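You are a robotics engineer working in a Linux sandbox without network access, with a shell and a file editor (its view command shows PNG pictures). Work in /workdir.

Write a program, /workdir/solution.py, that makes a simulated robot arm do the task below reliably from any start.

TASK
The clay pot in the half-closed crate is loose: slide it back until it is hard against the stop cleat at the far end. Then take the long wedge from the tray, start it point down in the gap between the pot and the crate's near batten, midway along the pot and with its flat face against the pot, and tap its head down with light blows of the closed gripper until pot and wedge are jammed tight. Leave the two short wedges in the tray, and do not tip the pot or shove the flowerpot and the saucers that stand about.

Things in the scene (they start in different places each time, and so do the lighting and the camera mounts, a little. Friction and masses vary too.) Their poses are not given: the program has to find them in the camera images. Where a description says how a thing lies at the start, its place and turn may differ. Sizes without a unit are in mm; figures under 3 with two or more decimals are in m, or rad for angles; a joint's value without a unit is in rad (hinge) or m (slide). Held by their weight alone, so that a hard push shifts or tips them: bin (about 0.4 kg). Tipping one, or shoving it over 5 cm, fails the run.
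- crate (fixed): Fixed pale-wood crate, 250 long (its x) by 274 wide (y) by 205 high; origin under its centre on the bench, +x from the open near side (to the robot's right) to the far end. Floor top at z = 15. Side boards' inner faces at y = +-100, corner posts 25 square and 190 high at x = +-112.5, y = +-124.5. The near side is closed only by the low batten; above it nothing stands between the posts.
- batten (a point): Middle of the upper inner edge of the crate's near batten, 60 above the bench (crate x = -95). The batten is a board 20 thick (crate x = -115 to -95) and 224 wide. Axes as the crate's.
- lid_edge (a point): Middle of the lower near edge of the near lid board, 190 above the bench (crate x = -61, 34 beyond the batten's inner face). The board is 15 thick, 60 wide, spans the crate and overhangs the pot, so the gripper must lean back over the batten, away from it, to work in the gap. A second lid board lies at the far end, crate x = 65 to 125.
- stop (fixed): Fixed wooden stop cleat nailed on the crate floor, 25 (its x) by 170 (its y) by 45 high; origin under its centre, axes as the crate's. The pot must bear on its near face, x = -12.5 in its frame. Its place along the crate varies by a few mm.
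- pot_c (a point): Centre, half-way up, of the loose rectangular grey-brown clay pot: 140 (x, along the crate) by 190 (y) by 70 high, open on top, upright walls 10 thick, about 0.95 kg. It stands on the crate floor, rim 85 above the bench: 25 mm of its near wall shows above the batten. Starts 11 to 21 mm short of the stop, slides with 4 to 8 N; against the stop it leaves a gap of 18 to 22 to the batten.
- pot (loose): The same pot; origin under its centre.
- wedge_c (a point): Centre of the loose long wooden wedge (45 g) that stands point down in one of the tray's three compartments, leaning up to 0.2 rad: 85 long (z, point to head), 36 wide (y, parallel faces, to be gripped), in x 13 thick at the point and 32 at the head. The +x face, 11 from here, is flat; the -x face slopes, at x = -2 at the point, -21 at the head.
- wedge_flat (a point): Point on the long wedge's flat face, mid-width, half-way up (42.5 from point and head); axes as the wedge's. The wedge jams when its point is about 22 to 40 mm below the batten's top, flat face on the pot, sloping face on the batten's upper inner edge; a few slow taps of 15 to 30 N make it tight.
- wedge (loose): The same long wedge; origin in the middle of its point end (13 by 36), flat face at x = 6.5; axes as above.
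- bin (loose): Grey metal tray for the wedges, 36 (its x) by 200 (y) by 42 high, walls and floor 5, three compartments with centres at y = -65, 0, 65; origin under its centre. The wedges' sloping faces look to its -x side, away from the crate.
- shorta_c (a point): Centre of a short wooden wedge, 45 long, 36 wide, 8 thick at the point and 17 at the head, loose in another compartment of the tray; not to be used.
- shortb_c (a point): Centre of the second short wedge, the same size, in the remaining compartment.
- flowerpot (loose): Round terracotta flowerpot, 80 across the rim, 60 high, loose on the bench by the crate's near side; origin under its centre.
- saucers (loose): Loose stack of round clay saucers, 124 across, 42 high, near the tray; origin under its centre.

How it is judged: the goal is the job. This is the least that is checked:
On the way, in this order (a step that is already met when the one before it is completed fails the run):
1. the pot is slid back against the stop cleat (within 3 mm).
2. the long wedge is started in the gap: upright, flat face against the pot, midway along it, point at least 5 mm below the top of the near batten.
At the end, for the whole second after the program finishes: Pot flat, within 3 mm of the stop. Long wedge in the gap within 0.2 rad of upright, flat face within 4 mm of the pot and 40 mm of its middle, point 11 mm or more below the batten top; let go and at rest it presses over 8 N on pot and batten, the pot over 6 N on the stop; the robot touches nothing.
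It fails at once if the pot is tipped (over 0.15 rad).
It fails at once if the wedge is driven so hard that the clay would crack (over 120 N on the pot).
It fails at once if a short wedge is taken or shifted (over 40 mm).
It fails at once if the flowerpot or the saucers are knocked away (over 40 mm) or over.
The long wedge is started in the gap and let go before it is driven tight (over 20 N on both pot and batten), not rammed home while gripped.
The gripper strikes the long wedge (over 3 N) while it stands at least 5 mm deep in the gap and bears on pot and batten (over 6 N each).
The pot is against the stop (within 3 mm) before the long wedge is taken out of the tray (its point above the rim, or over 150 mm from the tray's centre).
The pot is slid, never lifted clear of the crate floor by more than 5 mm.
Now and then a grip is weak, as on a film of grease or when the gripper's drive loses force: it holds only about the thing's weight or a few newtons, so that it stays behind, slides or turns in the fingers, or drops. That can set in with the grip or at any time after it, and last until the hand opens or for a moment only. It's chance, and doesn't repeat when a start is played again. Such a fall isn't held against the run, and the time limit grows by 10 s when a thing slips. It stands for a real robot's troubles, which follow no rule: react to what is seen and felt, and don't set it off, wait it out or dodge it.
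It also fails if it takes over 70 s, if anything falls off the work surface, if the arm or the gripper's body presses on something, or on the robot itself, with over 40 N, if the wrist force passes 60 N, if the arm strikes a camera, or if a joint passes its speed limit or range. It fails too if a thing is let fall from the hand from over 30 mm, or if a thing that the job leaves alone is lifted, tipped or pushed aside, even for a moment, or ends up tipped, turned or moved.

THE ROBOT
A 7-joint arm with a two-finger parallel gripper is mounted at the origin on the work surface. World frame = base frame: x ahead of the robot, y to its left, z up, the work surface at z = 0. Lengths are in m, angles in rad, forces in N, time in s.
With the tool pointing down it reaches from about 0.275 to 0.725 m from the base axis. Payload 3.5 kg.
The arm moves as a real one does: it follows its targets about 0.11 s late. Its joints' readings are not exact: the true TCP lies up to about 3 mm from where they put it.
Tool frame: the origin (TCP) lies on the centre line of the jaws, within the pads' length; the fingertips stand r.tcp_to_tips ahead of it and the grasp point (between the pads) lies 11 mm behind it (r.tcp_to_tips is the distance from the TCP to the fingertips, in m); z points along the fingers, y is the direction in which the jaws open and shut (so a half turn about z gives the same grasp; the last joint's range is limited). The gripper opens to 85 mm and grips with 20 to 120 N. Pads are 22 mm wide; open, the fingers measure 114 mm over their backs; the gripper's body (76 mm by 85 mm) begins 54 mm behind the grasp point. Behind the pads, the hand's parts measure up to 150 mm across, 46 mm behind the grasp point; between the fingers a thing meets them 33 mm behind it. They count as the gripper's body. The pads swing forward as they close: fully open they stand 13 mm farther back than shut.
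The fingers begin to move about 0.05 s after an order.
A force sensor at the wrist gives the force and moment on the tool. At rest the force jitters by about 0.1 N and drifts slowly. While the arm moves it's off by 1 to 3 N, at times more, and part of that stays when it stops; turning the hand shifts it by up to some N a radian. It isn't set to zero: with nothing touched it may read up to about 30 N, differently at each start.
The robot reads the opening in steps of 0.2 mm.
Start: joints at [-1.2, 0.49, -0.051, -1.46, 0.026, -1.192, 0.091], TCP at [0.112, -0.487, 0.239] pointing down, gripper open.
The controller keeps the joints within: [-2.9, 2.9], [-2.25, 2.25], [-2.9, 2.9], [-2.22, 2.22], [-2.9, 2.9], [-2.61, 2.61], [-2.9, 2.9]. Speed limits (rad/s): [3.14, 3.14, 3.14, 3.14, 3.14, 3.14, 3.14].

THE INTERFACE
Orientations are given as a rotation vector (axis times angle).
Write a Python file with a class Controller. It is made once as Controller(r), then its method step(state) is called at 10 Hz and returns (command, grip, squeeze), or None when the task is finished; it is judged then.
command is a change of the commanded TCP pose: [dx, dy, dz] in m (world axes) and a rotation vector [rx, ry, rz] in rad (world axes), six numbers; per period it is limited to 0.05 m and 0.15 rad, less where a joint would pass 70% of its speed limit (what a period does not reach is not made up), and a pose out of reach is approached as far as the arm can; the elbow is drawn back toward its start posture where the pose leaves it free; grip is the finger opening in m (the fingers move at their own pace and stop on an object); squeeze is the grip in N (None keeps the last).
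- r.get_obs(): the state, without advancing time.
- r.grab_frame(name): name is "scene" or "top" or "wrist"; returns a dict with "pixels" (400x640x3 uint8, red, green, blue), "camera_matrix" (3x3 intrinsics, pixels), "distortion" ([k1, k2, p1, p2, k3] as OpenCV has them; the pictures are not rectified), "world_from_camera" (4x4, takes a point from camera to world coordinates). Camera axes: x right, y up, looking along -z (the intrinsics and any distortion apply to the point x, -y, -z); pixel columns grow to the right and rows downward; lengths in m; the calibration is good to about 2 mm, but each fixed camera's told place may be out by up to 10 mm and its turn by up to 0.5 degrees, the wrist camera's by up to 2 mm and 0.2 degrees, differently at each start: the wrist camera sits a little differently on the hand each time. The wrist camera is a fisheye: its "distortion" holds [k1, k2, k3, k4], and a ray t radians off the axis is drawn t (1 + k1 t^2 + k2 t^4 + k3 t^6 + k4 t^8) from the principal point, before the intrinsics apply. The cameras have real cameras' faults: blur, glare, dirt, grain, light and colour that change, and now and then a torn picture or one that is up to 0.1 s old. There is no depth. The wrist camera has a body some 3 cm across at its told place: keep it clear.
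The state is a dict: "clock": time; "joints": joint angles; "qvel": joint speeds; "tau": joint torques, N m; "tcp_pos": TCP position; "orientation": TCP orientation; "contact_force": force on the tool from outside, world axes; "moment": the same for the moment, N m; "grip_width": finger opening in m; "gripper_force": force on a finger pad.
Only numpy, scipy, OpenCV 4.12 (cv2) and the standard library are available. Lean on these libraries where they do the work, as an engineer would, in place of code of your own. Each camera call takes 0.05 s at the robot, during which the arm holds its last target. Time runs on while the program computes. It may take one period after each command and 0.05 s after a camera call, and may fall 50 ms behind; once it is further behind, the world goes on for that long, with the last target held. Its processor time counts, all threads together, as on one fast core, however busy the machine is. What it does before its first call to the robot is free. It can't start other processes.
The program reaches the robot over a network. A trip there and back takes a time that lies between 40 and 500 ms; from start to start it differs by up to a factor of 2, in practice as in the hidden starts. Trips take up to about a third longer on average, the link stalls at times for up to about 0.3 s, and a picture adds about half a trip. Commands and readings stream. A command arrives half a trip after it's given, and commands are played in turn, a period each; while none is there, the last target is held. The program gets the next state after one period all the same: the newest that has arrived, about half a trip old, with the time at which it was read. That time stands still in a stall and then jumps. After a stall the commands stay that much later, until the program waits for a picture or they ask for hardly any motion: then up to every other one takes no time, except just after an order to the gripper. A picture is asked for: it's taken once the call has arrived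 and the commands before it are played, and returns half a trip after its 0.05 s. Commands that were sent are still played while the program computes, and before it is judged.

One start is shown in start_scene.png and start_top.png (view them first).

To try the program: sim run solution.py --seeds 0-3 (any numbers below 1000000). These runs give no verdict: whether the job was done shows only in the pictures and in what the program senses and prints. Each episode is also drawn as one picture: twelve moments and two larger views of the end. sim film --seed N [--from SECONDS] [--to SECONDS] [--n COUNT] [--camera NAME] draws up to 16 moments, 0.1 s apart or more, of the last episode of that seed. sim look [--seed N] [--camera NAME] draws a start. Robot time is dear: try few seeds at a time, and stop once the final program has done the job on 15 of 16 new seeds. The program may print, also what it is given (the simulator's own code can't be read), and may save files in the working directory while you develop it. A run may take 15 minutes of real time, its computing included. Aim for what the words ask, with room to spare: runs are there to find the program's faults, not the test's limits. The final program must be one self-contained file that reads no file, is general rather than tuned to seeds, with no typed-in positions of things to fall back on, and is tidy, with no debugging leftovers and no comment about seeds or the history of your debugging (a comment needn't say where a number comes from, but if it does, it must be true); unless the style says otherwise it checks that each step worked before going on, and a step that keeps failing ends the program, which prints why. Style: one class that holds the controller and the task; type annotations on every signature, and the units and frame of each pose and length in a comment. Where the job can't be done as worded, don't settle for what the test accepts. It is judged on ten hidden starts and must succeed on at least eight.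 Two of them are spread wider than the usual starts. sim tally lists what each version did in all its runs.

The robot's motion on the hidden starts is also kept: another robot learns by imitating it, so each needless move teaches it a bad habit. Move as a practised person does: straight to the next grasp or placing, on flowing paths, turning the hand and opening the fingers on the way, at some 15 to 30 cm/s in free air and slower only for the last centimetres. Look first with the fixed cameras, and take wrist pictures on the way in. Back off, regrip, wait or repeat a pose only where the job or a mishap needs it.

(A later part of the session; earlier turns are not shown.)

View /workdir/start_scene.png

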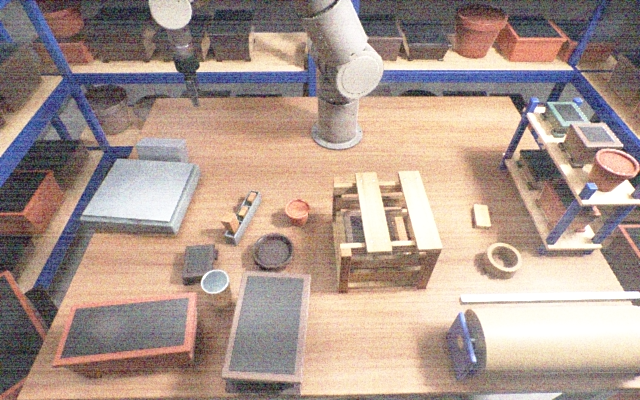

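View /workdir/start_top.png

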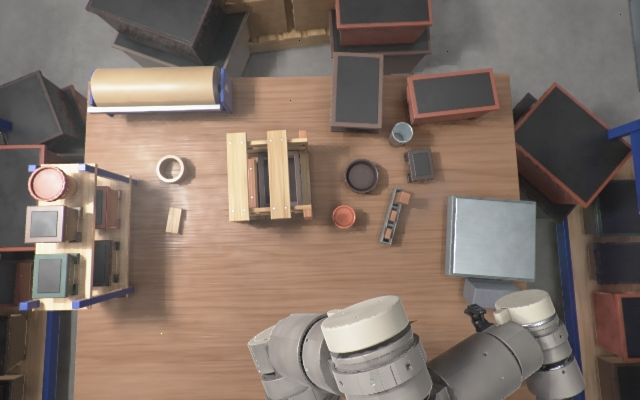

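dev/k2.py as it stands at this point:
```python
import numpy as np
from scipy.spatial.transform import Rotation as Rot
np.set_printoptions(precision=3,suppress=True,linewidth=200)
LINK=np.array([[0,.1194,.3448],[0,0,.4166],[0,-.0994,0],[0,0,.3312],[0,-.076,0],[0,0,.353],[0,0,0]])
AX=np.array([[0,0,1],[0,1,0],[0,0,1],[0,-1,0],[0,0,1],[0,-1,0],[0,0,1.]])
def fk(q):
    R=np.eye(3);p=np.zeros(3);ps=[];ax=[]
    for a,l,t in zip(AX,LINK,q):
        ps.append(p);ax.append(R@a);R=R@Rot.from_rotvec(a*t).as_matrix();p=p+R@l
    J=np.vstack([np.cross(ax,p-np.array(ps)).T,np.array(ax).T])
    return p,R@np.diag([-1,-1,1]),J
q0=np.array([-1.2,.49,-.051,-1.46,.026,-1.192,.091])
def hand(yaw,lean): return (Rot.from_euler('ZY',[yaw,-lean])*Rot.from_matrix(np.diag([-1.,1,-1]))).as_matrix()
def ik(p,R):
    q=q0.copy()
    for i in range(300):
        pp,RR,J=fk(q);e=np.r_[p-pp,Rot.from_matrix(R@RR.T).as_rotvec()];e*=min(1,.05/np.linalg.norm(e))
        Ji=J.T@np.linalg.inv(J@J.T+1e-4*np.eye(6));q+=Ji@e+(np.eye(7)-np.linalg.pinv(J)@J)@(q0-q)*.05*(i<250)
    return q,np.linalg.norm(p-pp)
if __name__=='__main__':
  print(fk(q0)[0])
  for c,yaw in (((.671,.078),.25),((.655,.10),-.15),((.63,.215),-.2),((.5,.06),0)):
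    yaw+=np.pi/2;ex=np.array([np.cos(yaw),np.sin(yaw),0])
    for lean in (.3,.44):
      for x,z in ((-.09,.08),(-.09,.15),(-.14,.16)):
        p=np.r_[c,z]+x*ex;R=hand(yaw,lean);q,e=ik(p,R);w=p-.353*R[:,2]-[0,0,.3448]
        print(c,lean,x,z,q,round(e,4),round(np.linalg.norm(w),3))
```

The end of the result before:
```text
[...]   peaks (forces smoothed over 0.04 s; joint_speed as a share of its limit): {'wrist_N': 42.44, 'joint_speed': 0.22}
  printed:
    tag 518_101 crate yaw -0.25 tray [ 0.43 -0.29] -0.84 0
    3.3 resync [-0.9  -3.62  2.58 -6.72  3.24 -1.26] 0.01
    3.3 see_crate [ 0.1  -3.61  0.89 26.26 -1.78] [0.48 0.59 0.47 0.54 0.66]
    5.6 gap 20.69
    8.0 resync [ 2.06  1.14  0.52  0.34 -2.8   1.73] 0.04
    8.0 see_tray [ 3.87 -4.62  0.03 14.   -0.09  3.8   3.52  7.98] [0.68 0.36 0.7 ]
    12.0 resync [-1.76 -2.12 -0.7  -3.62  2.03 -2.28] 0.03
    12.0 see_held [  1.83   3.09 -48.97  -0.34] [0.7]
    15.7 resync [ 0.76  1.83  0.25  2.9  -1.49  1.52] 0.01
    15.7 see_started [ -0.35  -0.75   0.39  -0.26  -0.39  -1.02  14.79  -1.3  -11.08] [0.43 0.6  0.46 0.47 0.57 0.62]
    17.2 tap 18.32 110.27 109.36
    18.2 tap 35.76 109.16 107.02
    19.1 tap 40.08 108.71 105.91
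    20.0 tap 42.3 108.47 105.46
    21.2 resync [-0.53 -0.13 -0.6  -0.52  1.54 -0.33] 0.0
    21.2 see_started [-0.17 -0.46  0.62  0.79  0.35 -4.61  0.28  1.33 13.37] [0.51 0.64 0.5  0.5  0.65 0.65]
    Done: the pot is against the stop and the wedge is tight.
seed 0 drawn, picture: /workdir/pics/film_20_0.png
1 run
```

```bash
cd /workdir; python3 dev/show.py all 518_101; python3 dev/show.py log 518_101 2.8 6.2;echo; python3 dev/show.py log 518_101 7.6 10;echo; python3 dev/show.py log 518_101 11.7 21
```

View /workdir/dev/z.png

View /workdir/pics/film_20_0.png

```text
2.90 [-140.     7.3  149.1] [-164.1   19.1  155.6] [0. 0. 0.] 0 0.0 0 q4 -1.67
3.00 [-140.     7.3  149.1] [-150.2   12.3  153. ] [-0.8  0.9 -0.1] 0 0.0 0 q4 -1.65
3.08 [-143.4    7.3  150.8] [-145.1    9.3  152.1] [ 0.9  0.3 -0.1] 0 0.0 0 q4 -1.65
3.42 [-141.     6.5  143.7] [-143.6    7.1  151.6] [-0.6  1.  -0.2] 0 0.0 0 q4 -1.64
3.52 [-136.6    5.2  130.4] [-143.4    6.8  151.3] [-0.5  0.9 -0.3] 0 0.0 0 q4 -1.64
3.63 [-131.9    3.7  116.3] [-142.3    4.9  148.7] [-0.9  1.5 -0.5] 0 0.0 0 q4 -1.64
3.73 [-127.1    2.2  102.1] [-140.     3.   141.6] [-1.2  1.6  1.1] 0 0.0 0 q4 -1.64
3.83 [-122.4    0.9   88.8] [-134.9    3.2  127.3] [-0.4 -0.   0.2] 0 0.0 0 q4 -1.65
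3.94 [-118.1    0.1   81.4] [-129.2    2.6  109.8] [ 0.2  1.8 -1.2] 0 0.0 0 q4 -1.66
4.04 [-114.     0.    80.4] [-124.5    1.1   95.9] [-0.4  1.1  0.4] 0 0.0 0 q4 -1.67
4.12 [-110.     0.    80.4] [-120.7    0.8   86. ] [-1.3  1.  -1.3] 0 0.0 0 q4 -1.67
4.24 [-106.    -0.    80.4] [-115.8    0.4   79.7] [-0.6  1.2 -0.5] 0 0.0 0 q4 -1.67
4.33 [-102.     0.    80.4] [-112.1   -0.5   79.9] [-0.6  1.3  0.1] 0 0.0 0 q4 -1.67
4.43 [-98.    0.   80.4] [-107.6   -0.2   79.7] [-0.3  1.8 -0.5] 0 0.0 0 q4 -1.67
4.53 [-94.1  -0.   80.4] [-104.    -0.3   79.8] [-2.2  1.4  0.6] 0 0.0 1 q4 -1.67
4.63 [-91.5   0.   80.4] [-100.2   -0.1   79.8] [-2.8  0.8  0.5] 0 -0.0 1 q4 -1.67
4.72 [-90.9   0.   80.4] [-96.9   0.1  79.8] [-3.1  0.9  0.5] 0 0.0 1 q4 -1.67
4.84 [-89.7   0.   80.4] [-92.5   0.3  79.9] [-2.5  1.4 -1. ] 0 0.0 1 q4 -1.67
4.94 [-88.6  -0.   80.4] [-90.1   0.   80.1] [-1.5  1.2 -1.8] 0 0.0 1 q4 -1.67
5.03 [-87.5   0.   80.4] [-89.8  -0.2  80.3] [-2.3  2.  -2.2] 0 0.0 1 q4 -1.67
5.14 [-86.3   0.   80.4] [-88.9  -0.6  80.5] [-2.6  2.  -2.9] 0 0.0 1 q4 -1.67
5.22 [-85.2  -0.   80.4] [-88.   -0.8  80.4] [-2.9  1.1 -0.9] 0 0.0 1 q4 -1.67
5.34 [-84.1  -0.   80.4] [-87.4  -1.1  80.3] [-6.5  0.8  0.6] 0 -0.0 3 q4 -1.67
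5.44 [-82.9   0.   80.4] [-87.3  -1.1  80.3] [-9.7  1.4  1.9] 0 -0.0 5 q4 -1.67
5.54 [-82.9   0.   80.4] [-87.2  -1.1  80.3] [-12.9   1.6   2.5] 0 -0.0 6 q4 -1.67
5.64 [-83.1   0.   80.5] [-87.2  -1.1  80.3] [-16.1   2.2   3.4] 0 -0.0 8 q4 -1.67
5.74 [-84.8  -0.   81. ] [-87.1  -1.1  80.3] [-17.6   2.1   3.9] 0 -0.0 9 q4 -1.67
5.84 [-89.5  -0.   82.8] [-87.1  -1.1  80.3] [-17.1   2.3   3.8] 0 -0.0 8 q4 -1.67
5.93 [-97.2  -0.   86.9] [-87.2  -1.1  80.3] [-16.    2.6   3.3] 0 -0.0 8 q4 -1.67
6.04 [-106.2   -0.    95.8] [-87.4  -1.1  80.4] [-7.7 -0.3 -1.2] 0 -0.0 4 q4 -1.66
6.14 [-115.1    0.   109.8] [-89.2   0.3  81.9] [ 0.6  2.1 -0.7] 0 0.0 0 q4 -1.66

7.64 [-432.7   26.9  137.1] [-410.2   24.8  139.4] [0. 0. 0.] 62 62.1 0 q4 -1.55
7.74 [-432.7   26.9  137.1] [-426.9   26.9  138.4] [0.5 0.1 0.5] 62 62.1 0 q4 -1.53
7.83 [-431.    25.   137.2] [-432.2   27.1  138. ] [ 0.6 -0.8  0.4] 62 62.1 0 q4 -1.52
8.10 [-429.7   24.1  133.2] [-431.2   25.2  137.6] [ 1.5 -1.2  0.9] 62 62.1 0 q4 -1.52
8.20 [-426.7   21.6  123.3] [-431.6   25.5  137.1] [ 1.3 -0.8  0.9] 62 62.1 0 q4 -1.52
8.28 [-422.7   18.5  110.7] [-431.4   25.2  135.8] [ 1.2 -1.   0.9] 62 62.1 0 q4 -1.53
8.40 [-419.2   15.8  100.3] [-430.    23.2  129.1] [ 0.6 -1.2  2.2] 62 62.1 0 q4 -1.53
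8.50 [-416.1   13.7   92.4] [-426.7   21.6  117.7] [ 1.1 -0.8  1.2] 62 62.1 0 q4 -1.54
8.52 [-413.2   11.7   85.2] [-426.    21.2  115.6] [ 1.8 -0.2  1.1] 62 62.1 0 q4 -1.54
8.68 [-410.5    9.9   78.4] [-419.3   18.3   98.7] [ 1.5 -1.3 -1.2] 62 62.1 0 q4 -1.55
8.79 [-408.7    8.6   73.8] [-420.3   16.    95.3] [ 0.7 -1.7  1.7] 62 62.1 0 q4 -1.56
8.90 [-408.     8.2   72.2] [-416.5   13.6   87.4] [ 0.7 -1.2  0.6] 62 62.1 0 q4 -1.56
9.00 [-408.     8.2   72.1] [-412.5   12.    79.9] [ 0.7 -1.   1.2] 62 62.1 0 q4 -1.57
9.09 [-408.     8.2   72.1] [-410.3   10.6   74.7] [ 0.7 -0.6  0.9] 0 62.1 0 q4 -1.57
9.20 [-408.     8.2   72.1] [-408.8    9.6   71.7] [ 1.  -1.1  0.4] 0 62.1 0 q4 -1.58
9.30 [-408.     8.2   72.1] [-407.7    8.6   71.4] [ 1.3 -1.1  0.7] 0 61.5 0 q4 -1.58
9.40 [-408.     8.2   72.1] [-407.7    8.9   70.7] [ 1.3 -0.8  0.9] 0 47.6 0 q4 -1.58
9.45 [-408.     8.2   72.1] [-407.9    9.2   70.5] [ 1.3 -1.   0.8] 0 40.0 0 q4 -1.58
9.59 [-408.     8.2   72.4] [-408.1    9.4   70.6] [ 1.8 -1.2  1.1] 0 35.0 60 q4 -1.58
9.69 [-408.2    8.3   75. ] [-408.4    9.3   70.8] [ 2.1 -1.5  0.4] 0 35.0 60 q4 -1.58
9.79 [-408.8    8.7   82.5] [-408.5    9.2   71. ] [ 2.3 -1.5  0.4] 0 35.0 60 q4 -1.58
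9.89 [-409.7    9.3   94.8] [-408.6    9.3   71.3] [ 2.1 -1.5  0.3] 0 35.0 60 q4 -1.59
9.99 [-410.8   10.1  109.5] [-409.2    9.2   72.6] [ 2.3 -1.1 -0.4] 0 35.0 60 q4 -1.59

11.70 [-124.3    0.   163. ] [-137.7    2.1  164.6] [0. 0. 0.] 0 35.0 60 q4 -1.66
11.80 [-126.2    1.2  161.9] [-127.8    1.5  164.2] [ 0.8  0.2 -0.2] 0 35.0 60 q4 -1.66
12.13 [-122.2    1.1  159. ] [-126.5    1.1  162.2] [ 0.2  0.  -0.9] 0 35.0 60 q4 -1.65
12.22 [-114.6    0.8  153.6] [-125.8    1.2  162.1] [ 0.3  0.2 -0.5] 0 35.0 60 q4 -1.65
12.32 [-106.5    0.5  147.7] [-124.4    1.5  161. ] [-0.3  0.8 -0.4] 0 35.0 60 q4 -1.65
12.43 [-98.8   0.2 142. ] [-118.4   -0.7  158.1] [ 0.2  0.6 -0.3] 0 35.0 60 q4 -1.65
12.53 [-94.3   0.  136.6] [-109.9   -0.6  152.4] [ 1.3  0.6 -0.6] 0 35.0 60 q4 -1.65
12.62 [-93.1   0.  131.7] [-101.6    0.2  145.9] [ 0.5  0.5 -0.7] 0 35.0 60 q4 -1.66
12.71 [-92.5  -0.  128. ] [-95.5   0.2 141.1] [ 0.2  0.3 -0.5] 0 35.0 60 q4 -1.66
12.83 [-92.3   0.  127. ] [-91.3   0.  134.6] [ 0.9  0.7 -0.5] 0 35.0 60 q4 -1.66
12.93 [-92.3   0.  127. ] [-91.8  -0.  130.2] [-0.3  0.1 -1.2] 0 35.0 60 q4 -1.66
13.03 [-92.3   0.  124.1] [-91.7   0.1 127.3] [-0.1 -0.1 -1.3] 0 35.0 60 q4 -1.67
13.12 [-92.3   0.  121.1] [-91.5   0.3 126.6] [ 0.3  0.1 -0.7] 0 35.0 60 q4 -1.67
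13.22 [-92.3   0.  118.2] [-91.3   0.2 126. ] [ 0.1  0.2 -0.4] 0 35.0 60 q4 -1.67
13.32 [-92.3   0.  115.2] [-91.1  -0.2 123.5] [-0.1 -0.  -0.9] 0 35.0 60 q4 -1.67
13.43 [-92.3   0.  112.3] [-90.8  -0.7 120.3] [ 0.8  0.3 -0.4] 0 35.0 60 q4 -1.67
13.53 [-92.3   0.  109.3] [-90.8  -0.5 117.4] [ 0.6  0.6 -0.9] 0 35.0 60 q4 -1.67
13.62 [-92.3   0.  106.4] [-90.7  -0.3 114.5] [ 0.2  0.6 -1.2] 0 35.0 60 q4 -1.67
13.71 [-92.3   0.  103.4] [-90.7  -0.3 112. ] [ 0.2  0.4 -0.9] 0 35.0 60 q4 -1.67
13.82 [-92.3   0.  100.5] [-90.7  -0.2 108.5] [ 0.1  0.6 -0.9] 0 35.0 60 q4 -1.67
13.93 [-92.3   0.   97.5] [-90.7  -0.2 105.6] [-0.1  0.4 -0.6] 0 35.0 60 q4 -1.67
14.03 [-92.3   0.   94.6] [-90.7  -0.1 102.6] [-0.   0.6 -0.8] 0 35.0 60 q4 -1.67
14.13 [-92.3   0.   94.6] [-90.8  -0.1  99.4] [ 0.3  0.3 -0.9] 0 35.0 60 q4 -1.67
14.22 [-92.3   0.   94.6] [-90.8  -0.1  97. ] [-0.1 -0.  -0.6] 0 35.0 60 q4 -1.68
14.32 [-92.3   0.   94.6] [-90.8  -0.3  95. ] [-0.8  1.1  9.3] 54 35.0 62 q4 -1.68
14.43 [-92.3   0.   94.6] [-90.8  -0.3  94.9] [-0.8  0.2  9.4] 54 35.0 62 q4 -1.67
14.53 [-92.3   0.   94.6] [-90.7   0.8  94. ] [ 0.6  1.1 -0.5] 54 43.3 0 q4 -1.68
14.63 [-92.1  -0.   95.2] [-90.9   0.9  93.8] [ 0.   0.3 -0.5] 54 53.9 0 q4 -1.68
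14.73 [-90.9  -0.  100.1] [-90.9   0.7  93.8] [ 0.2  0.2 -0.4] 54 54.1 0 q4 -1.67
14.83 [-88.5  -0.1 109.1] [-90.7   0.1  94.3] [ 0.3  0.4 -0.7] 54 54.1 0 q4 -1.67
14.92 [-86.   -0.2 118.8] [-89.7   0.9  95. ] [ 0.4 -0.  -1.3] 54 54.1 0 q4 -1.67
15.03 [-83.6  -0.2 128.3] [-88.7   1.7 100.1] [-0.4  0.6 -1.6] 54 54.1 0 q4 -1.67
15.12 [-81.8  -0.3 135.1] [-86.4   0.5 110.3] [ 0.5  0.7 -0.2] 54 54.1 0 q4 -1.66
15.22 [-81.4  -0.3 136.9] [-84.5  -0.4 120. ] [ 0.2 -0.2 -0.2] 54 54.1 0 q4 -1.66
15.32 [-81.4  -0.3 136.9] [-82.6  -0.8 129.8] [-0.1  0.9 -0.2] 54 54.1 0 q4 -1.65
15.43 [-81.4  -0.3 136.9] [-81.4  -1.1 135.4] [-0.1 -0.3  1. ] 54 54.1 0 q4 -1.65
15.53 [-79.4  -0.6 137.1] [-80.4  -0.7 136.7] [-0.3  0.4  0.3] 0 54.1 0 q4 -1.65
15.84 [-79.4  -0.6 137.1] [-79.7  -0.6 137.2] [0.2 0.1 0.2] 0 54.1 0 q4 -1.64
15.92 [-79.4  -0.6 137.1] [-79.8  -0.6 137.3] [0.1 0.1 0. ] 0 45.8 0 q4 -1.64
16.04 [-79.4  -0.6 137.1] [-79.7  -0.6 137.2] [-0.   0.   0.3] 0 27.0 0 q4 -1.64
16.13 [-79.4  -0.6 137.1] [-79.7  -0.5 136.9] [0.1 0.2 0.2] 0 13.1 0 q4 -1.64
16.23 [-79.7  -0.6 135.8] [-79.7  -0.4 136.8] [0.2 0.1 0.3] 0 0.3 0 q4 -1.64
16.33 [-80.6  -0.5 131. ] [-79.8  -0.4 136.8] [0.1 0.2 0.4] 0 0.0 0 q4 -1.64
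16.40 [-81.6  -0.4 126.1] [-79.8  -0.4 136.7] [-0.1  0.3  0.6] 0 0.0 0 q4 -1.64
16.53 [-82.4  -0.3 121.8] [-80.1  -0.8 134.6] [0.5 0.6 1.2] 0 0.0 0 q4 -1.64
16.64 [-82.5  -0.3 121.3] [-80.9  -1.6 129.8] [0.3 0.  0.9] 0 0.0 0 q4 -1.64
16.74 [-82.5  -0.3 121.3] [-81.4  -0.3 124.5] [0.4 0.4 0.4] 0 0.0 0 q4 -1.65
16.84 [-82.5  -0.3 123.5] [-81.5  -0.6 122.4] [ 0.   1.5 18.1] 0 0.0 9 q4 -1.65
16.93 [-82.5  -0.3 131.2] [-81.5  -0.7 122.2] [ 1.2  1.7 18.6] 0 0.0 9 q4 -1.65
17.03 [-82.5  -0.3 134.3] [-81.6  -0.7 122.2] [ 3.1  1.4 17.6] 0 0.0 8 q4 -1.65
17.13 [-82.5  -0.3 134.3] [-82.    0.8 123. ] [-0.1 -0.1  0.7] 0 0.0 0 q4 -1.65
17.24 [-82.5  -0.3 132.9] [-82.9   1.4 129.3] [-0.5  0.3  1. ] 0 0.0 0 q4 -1.64
17.34 [-82.5  -0.3 128. ] [-82.9  -0.2 133.2] [-0.2 -0.1  0.6] 0 0.0 0 q4 -1.64
17.44 [-82.5  -0.3 123. ] [-82.8   0.1 133.2] [-0.1  0.4 -0.3] 0 0.0 0 q4 -1.64
17.53 [-82.5  -0.3 119.2] [-83.   -0.8 132.7] [0.4 0.2 0.2] 0 0.0 0 q4 -1.64
17.64 [-82.5  -0.3 118.9] [-83.5  -1.7 127.4] [ 0.7 -0.4  0.1] 0 0.0 0 q4 -1.64
17.74 [-82.5  -0.3 118.9] [-83.   -0.5 122. ] [-3.5  2.7 24.3] 0 -0.0 13 q4 -1.64
17.83 [-82.5  -0.3 121.2] [-83.   -1.3 121.2] [-5.3  4.6 36. ] 0 0.0 18 q4 -1.64
17.93 [-82.5  -0.3 128.5] [-83.   -1.4 121.1] [-4.4  5.3 34. ] 0 0.0 17 q4 -1.64
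18.03 [-82.5  -0.3 130.2] [-83.   -1.4 121.1] [-2.6  5.  33.2] 0 0.0 16 q4 -1.64
18.13 [-82.5  -0.3 130.2] [-83.   -0.9 121.8] [-0.2 -4.7  3.7] 0 -0.0 2 q4 -1.64
18.23 [-82.5  -0.3 128.8] [-82.4   1.5 125.7] [-0.6  0.2  0.5] 0 0.0 0 q4 -1.64
18.34 [-82.5  -0.3 123.9] [-82.8   0.4 128.6] [-0.2  0.   0.8] 0 0.0 0 q4 -1.64
18.38 [-82.5  -0.3 119.1] [-82.8   0.2 128.9] [0.1 0.1 0.9] 0 0.0 0 q4 -1.64
18.53 [-82.5  -0.3 117.8] [-83.   -0.5 128.3] [-0.1  0.5  1.7] 0 0.0 0 q4 -1.64
18.63 [-82.5  -0.3 117.8] [-83.5  -1.8 124. ] [0.4 0.3 0.2] 0 0.0 0 q4 -1.64
18.73 [-82.5  -0.3 120.1] [-83.4  -1.6 121. ] [-2.9  3.7 32.9] 0 -0.0 16 q4 -1.64
18.83 [-82.5  -0.3 127.4] [-83.3  -1.9 120.6] [-5.9  6.2 40.4] 0 0.0 20 q4 -1.64
18.93 [-82.5  -0.3 129.1] [-83.3  -1.9 120.6] [-5.8  6.2 40. ] 0 0.0 20 q4 -1.64
19.04 [-82.5  -0.3 129.1] [-83.4  -1.4 121.4] [-1.1 -5.7  3.4] 0 -0.0 2 q4 -1.64
19.13 [-82.5  -0.3 127.7] [-82.3   1.2 124.8] [-0.   0.2  1. ] 0 0.0 0 q4 -1.64
19.23 [-82.5  -0.3 122.8] [-82.8   0.4 127.3] [0.3 0.4 0.8] 0 0.0 0 q4 -1.64
19.33 [-82.5  -0.3 118.2] [-82.8   0.3 127.6] [ 0.1  0.3 -0.1] 0 0.0 0 q4 -1.64
19.43 [-82.5  -0.3 117.4] [-83.   -0.6 127.2] [0.3 0.6 1.1] 0 0.0 0 q4 -1.64
19.52 [-82.5  -0.3 117.4] [-83.5  -1.9 123.4] [-0.4 -0.3  0.6] 0 0.0 0 q4 -1.64
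19.64 [-82.5  -0.3 119.6] [-83.5  -1.8 120.6] [-6.9  6.2 41.1] 0 0.0 20 q4 -1.64
19.73 [-82.5  -0.3 126.9] [-83.5  -1.9 120.4] [-6.8  6.9 42.6] 0 0.0 21 q4 -1.64
19.82 [-82.5  -0.3 128.6] [-83.5  -2.  120.4] [-6.4  6.8 42.3] 0 0.0 21 q4 -1.64
19.94 [-82.5  -0.3 128.6] [-83.5  -1.5 121.2] [-2.3 -5.9  4.4] 0 -0.0 2 q4 -1.64
20.02 [-82.7  -0.3 128.8] [-82.3   1.2 124. ] [0.5 0.4 0.6] 0 0.0 0 q4 -1.64
20.13 [-84.8  -0.3 130.6] [-82.8   0.4 126.8] [-0.1 -0.3  0.6] 0 0.0 0 q4 -1.64
20.23 [-90.5  -0.3 135.4] [-82.8   0.3 127.4] [0.1 0.3 0.2] 0 0.0 0 q4 -1.64
20.34 [-99.8  -0.2 143.5] [-83.1   0.8 128.1] [0.1 0.1 0. ] 0 0.0 0 q4 -1.64
20.44 [-110.5   -0.1  152.6] [-85.4   1.  131. ] [1.4 0.4 0.3] 0 0.0 0 q4 -1.63
20.53 [-119.    -0.   159.9] [-92.    0.8 136.5] [0.4 0.3 0.1] 0 0.0 0 q4 -1.63
20.63 [-123.6   -0.   163.8] [-102.4    0.3  145.1] [-0.5 -0.2 -0.2] 0 0.0 0 q4 -1.62
20.74 [-124.9   -0.   164.9] [-114.    -0.4  154.8] [-0.6  1.1 -0.5] 0 0.0 0 q4 -1.61
20.84 [-125.    0.  165.] [-121.6   -0.6  161.2] [-0.5  0.1  1.1] 0 0.0 0 q4 -1.60
20.93 [-125.    0.  165.] [-124.7   -0.3  163.8] [-0.6  0.3  0.3] 0 0.0 0 q4 -1.59
```

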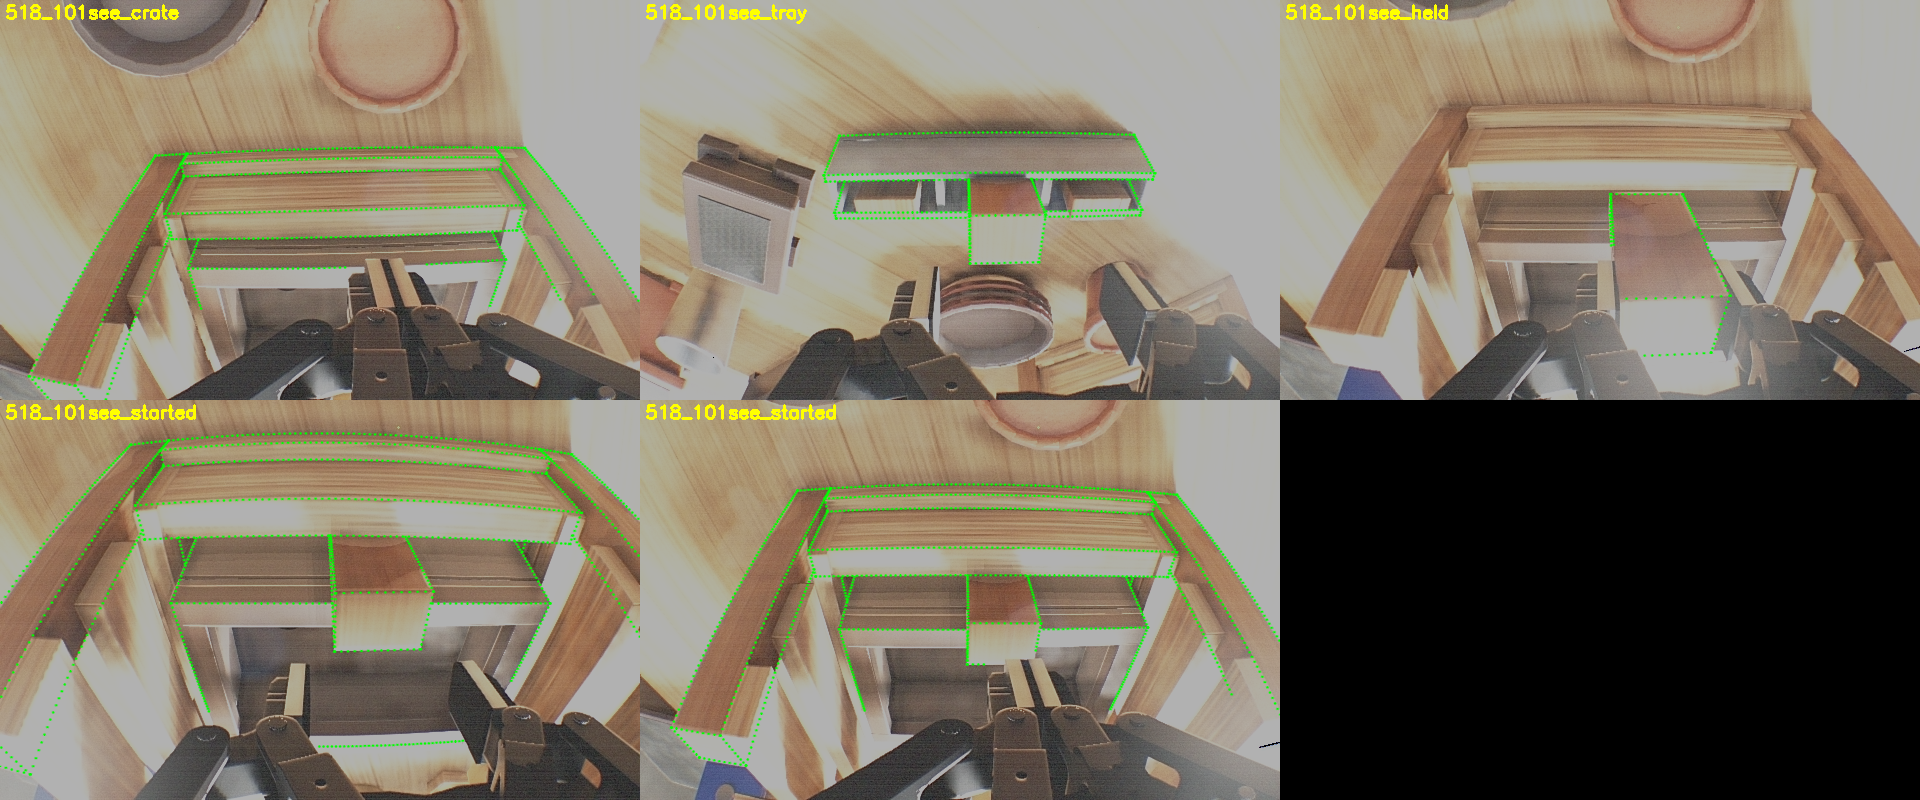

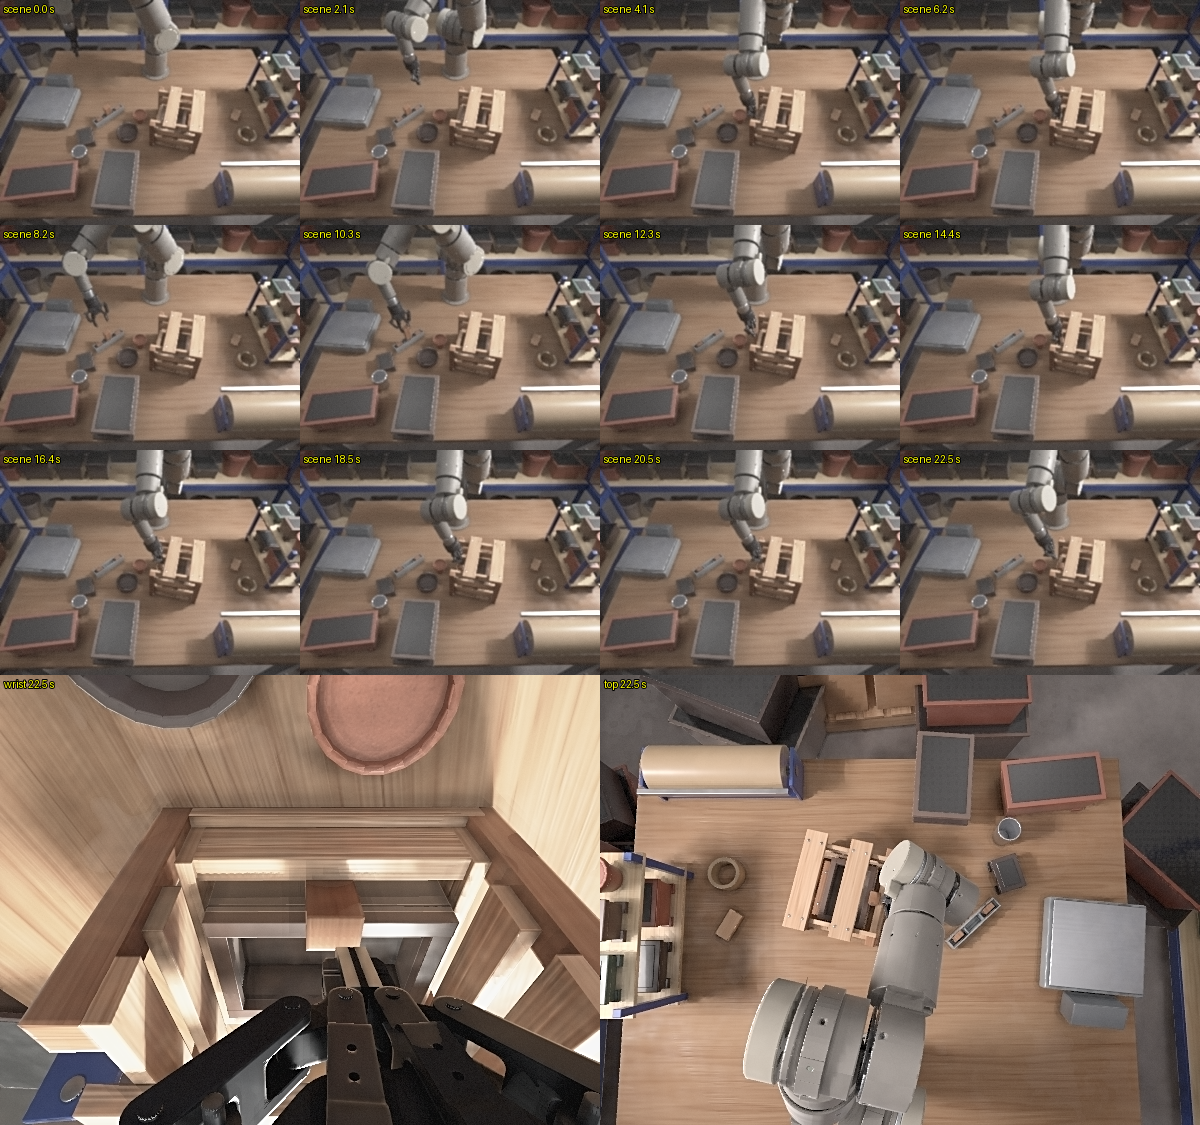

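```bash
cd /workdir/dev; python3 -c "
import pickle,glob,numpy as np
from k2 import *
np.set_printoptions(precision=2)
p,R,_=fk(q0)
for f in sorted(glob.glob('data/c*'))[:10]:
    s=pickle.load(open(f,'rb'))['st'];print((s['tcp_pos']-p)*1e3,(s['joints']-q0)*1e3)
for k in (1,2):
    log=pickle.load(open(f'e1/r{k}.pkl','rb'))[0];print((log[0][0]['tcp_pos']-p)*1e3,(log[-1][0]['tcp_pos']-log[-1][1])*1e3)
d=pickle.load(open('runs/518_101.pkl','rb'));print((d['log'][0][0]['tcp_pos']-p)*1e3)
"; python3 show.py log 518_101 0 1.5
```

```text
[ 0.39  3.28 -2.31] [ 0.41 -0.06  2.07 -6.62  0.71 -0.31  0.11]
[ 0.39  3.28 -2.31] [ 0.42 -0.05  2.06 -6.62  0.72 -0.3   0.1 ]
[ 0.39  3.28 -2.31] [ 0.42 -0.05  2.07 -6.62  0.71 -0.29  0.1 ]
[ 0.39  3.28 -2.31] [ 0.41 -0.05  2.06 -6.62  0.71 -0.29  0.1 ]
[ 0.39  3.28 -2.31] [ 0.42 -0.05  2.07 -6.61  0.71 -0.3   0.09]
[ 0.39  3.28 -2.3 ] [ 0.41 -0.06  2.07 -6.62  0.7  -0.29  0.1 ]
[ 0.39  3.29 -2.31] [ 0.42 -0.06  2.07 -6.63  0.71 -0.3   0.09]
[ 0.39  3.29 -2.31] [ 0.41 -0.05  2.06 -6.63  0.71 -0.3   0.1 ]
[ 0.39  3.28 -2.3 ] [ 0.42 -0.05  2.06 -6.61  0.72 -0.29  0.1 ]
[ 0.39  3.28 -2.31] [ 0.41 -0.04  2.07 -6.61  0.72 -0.3   0.1 ]
[ 0.39  3.28 -2.31] [-0.95 -2.79  2.11]
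[ 0.39  3.28 -2.31] [ 0.28 -2.38  2.13]
[ 0.39  3.28 -2.31]
0.00 [-660.7  270.1  236.1] [-661.2  270.3  236.2] [0. 0. 0.] 0 85.5 0 q4 -1.47
0.49 [-656.3  267.9  235.3] [-661.2  270.4  236.2] [ 0.   0.1 -0. ] 0 85.5 0 q4 -1.47
0.58 [-643.9  261.6  233.3] [-661.2  270.4  236.2] [-0.   0.2 -0.2] 0 76.6 0 q4 -1.47
0.70 [-623.6  251.4  229.9] [-660.5  269.   236.9] [-0.5  0.7  0. ] 0 60.2 0 q4 -1.47
0.79 [-599.4  239.2  225.8] [-656.4  266.4  236.8] [-0.9  1.5 -0.3] 0 46.5 0 q4 -1.48
0.89 [-574.7  226.7  221.7] [-645.6  260.6  235.1] [-1.8 -0.  -0.3] 0 30.8 0 q4 -1.49
0.99 [-550.   214.2  217.6] [-629.1  252.3  232.4] [-0.5  0.3 -0.2] 0 14.9 0 q4 -1.52
1.09 [-525.2  201.7  213.4] [-605.3  240.1  228.5] [-0.1  0.1  0.2] 0 0.6 0 q4 -1.56
1.19 [-500.5  189.2  209.3] [-580.6  227.4  224.7] [-0.  -0.9  0.2] 0 0.0 0 q4 -1.59
1.29 [-475.8  176.8  205.2] [-555.9  214.9  220.7] [-0.8  0.4  0.4] 0 0.0 0 q4 -1.63
1.39 [-451.1  164.3  201.1] [-531.2  202.4  216.7] [ 1.1 -0.6  0.1] 0 0.0 0 q4 -1.65
1.49 [-426.3  151.8  196.9] [-506.5  190.1  212.6] [ 0.9 -1.5  0.9] 0 0.0 0 q4 -1.68
```

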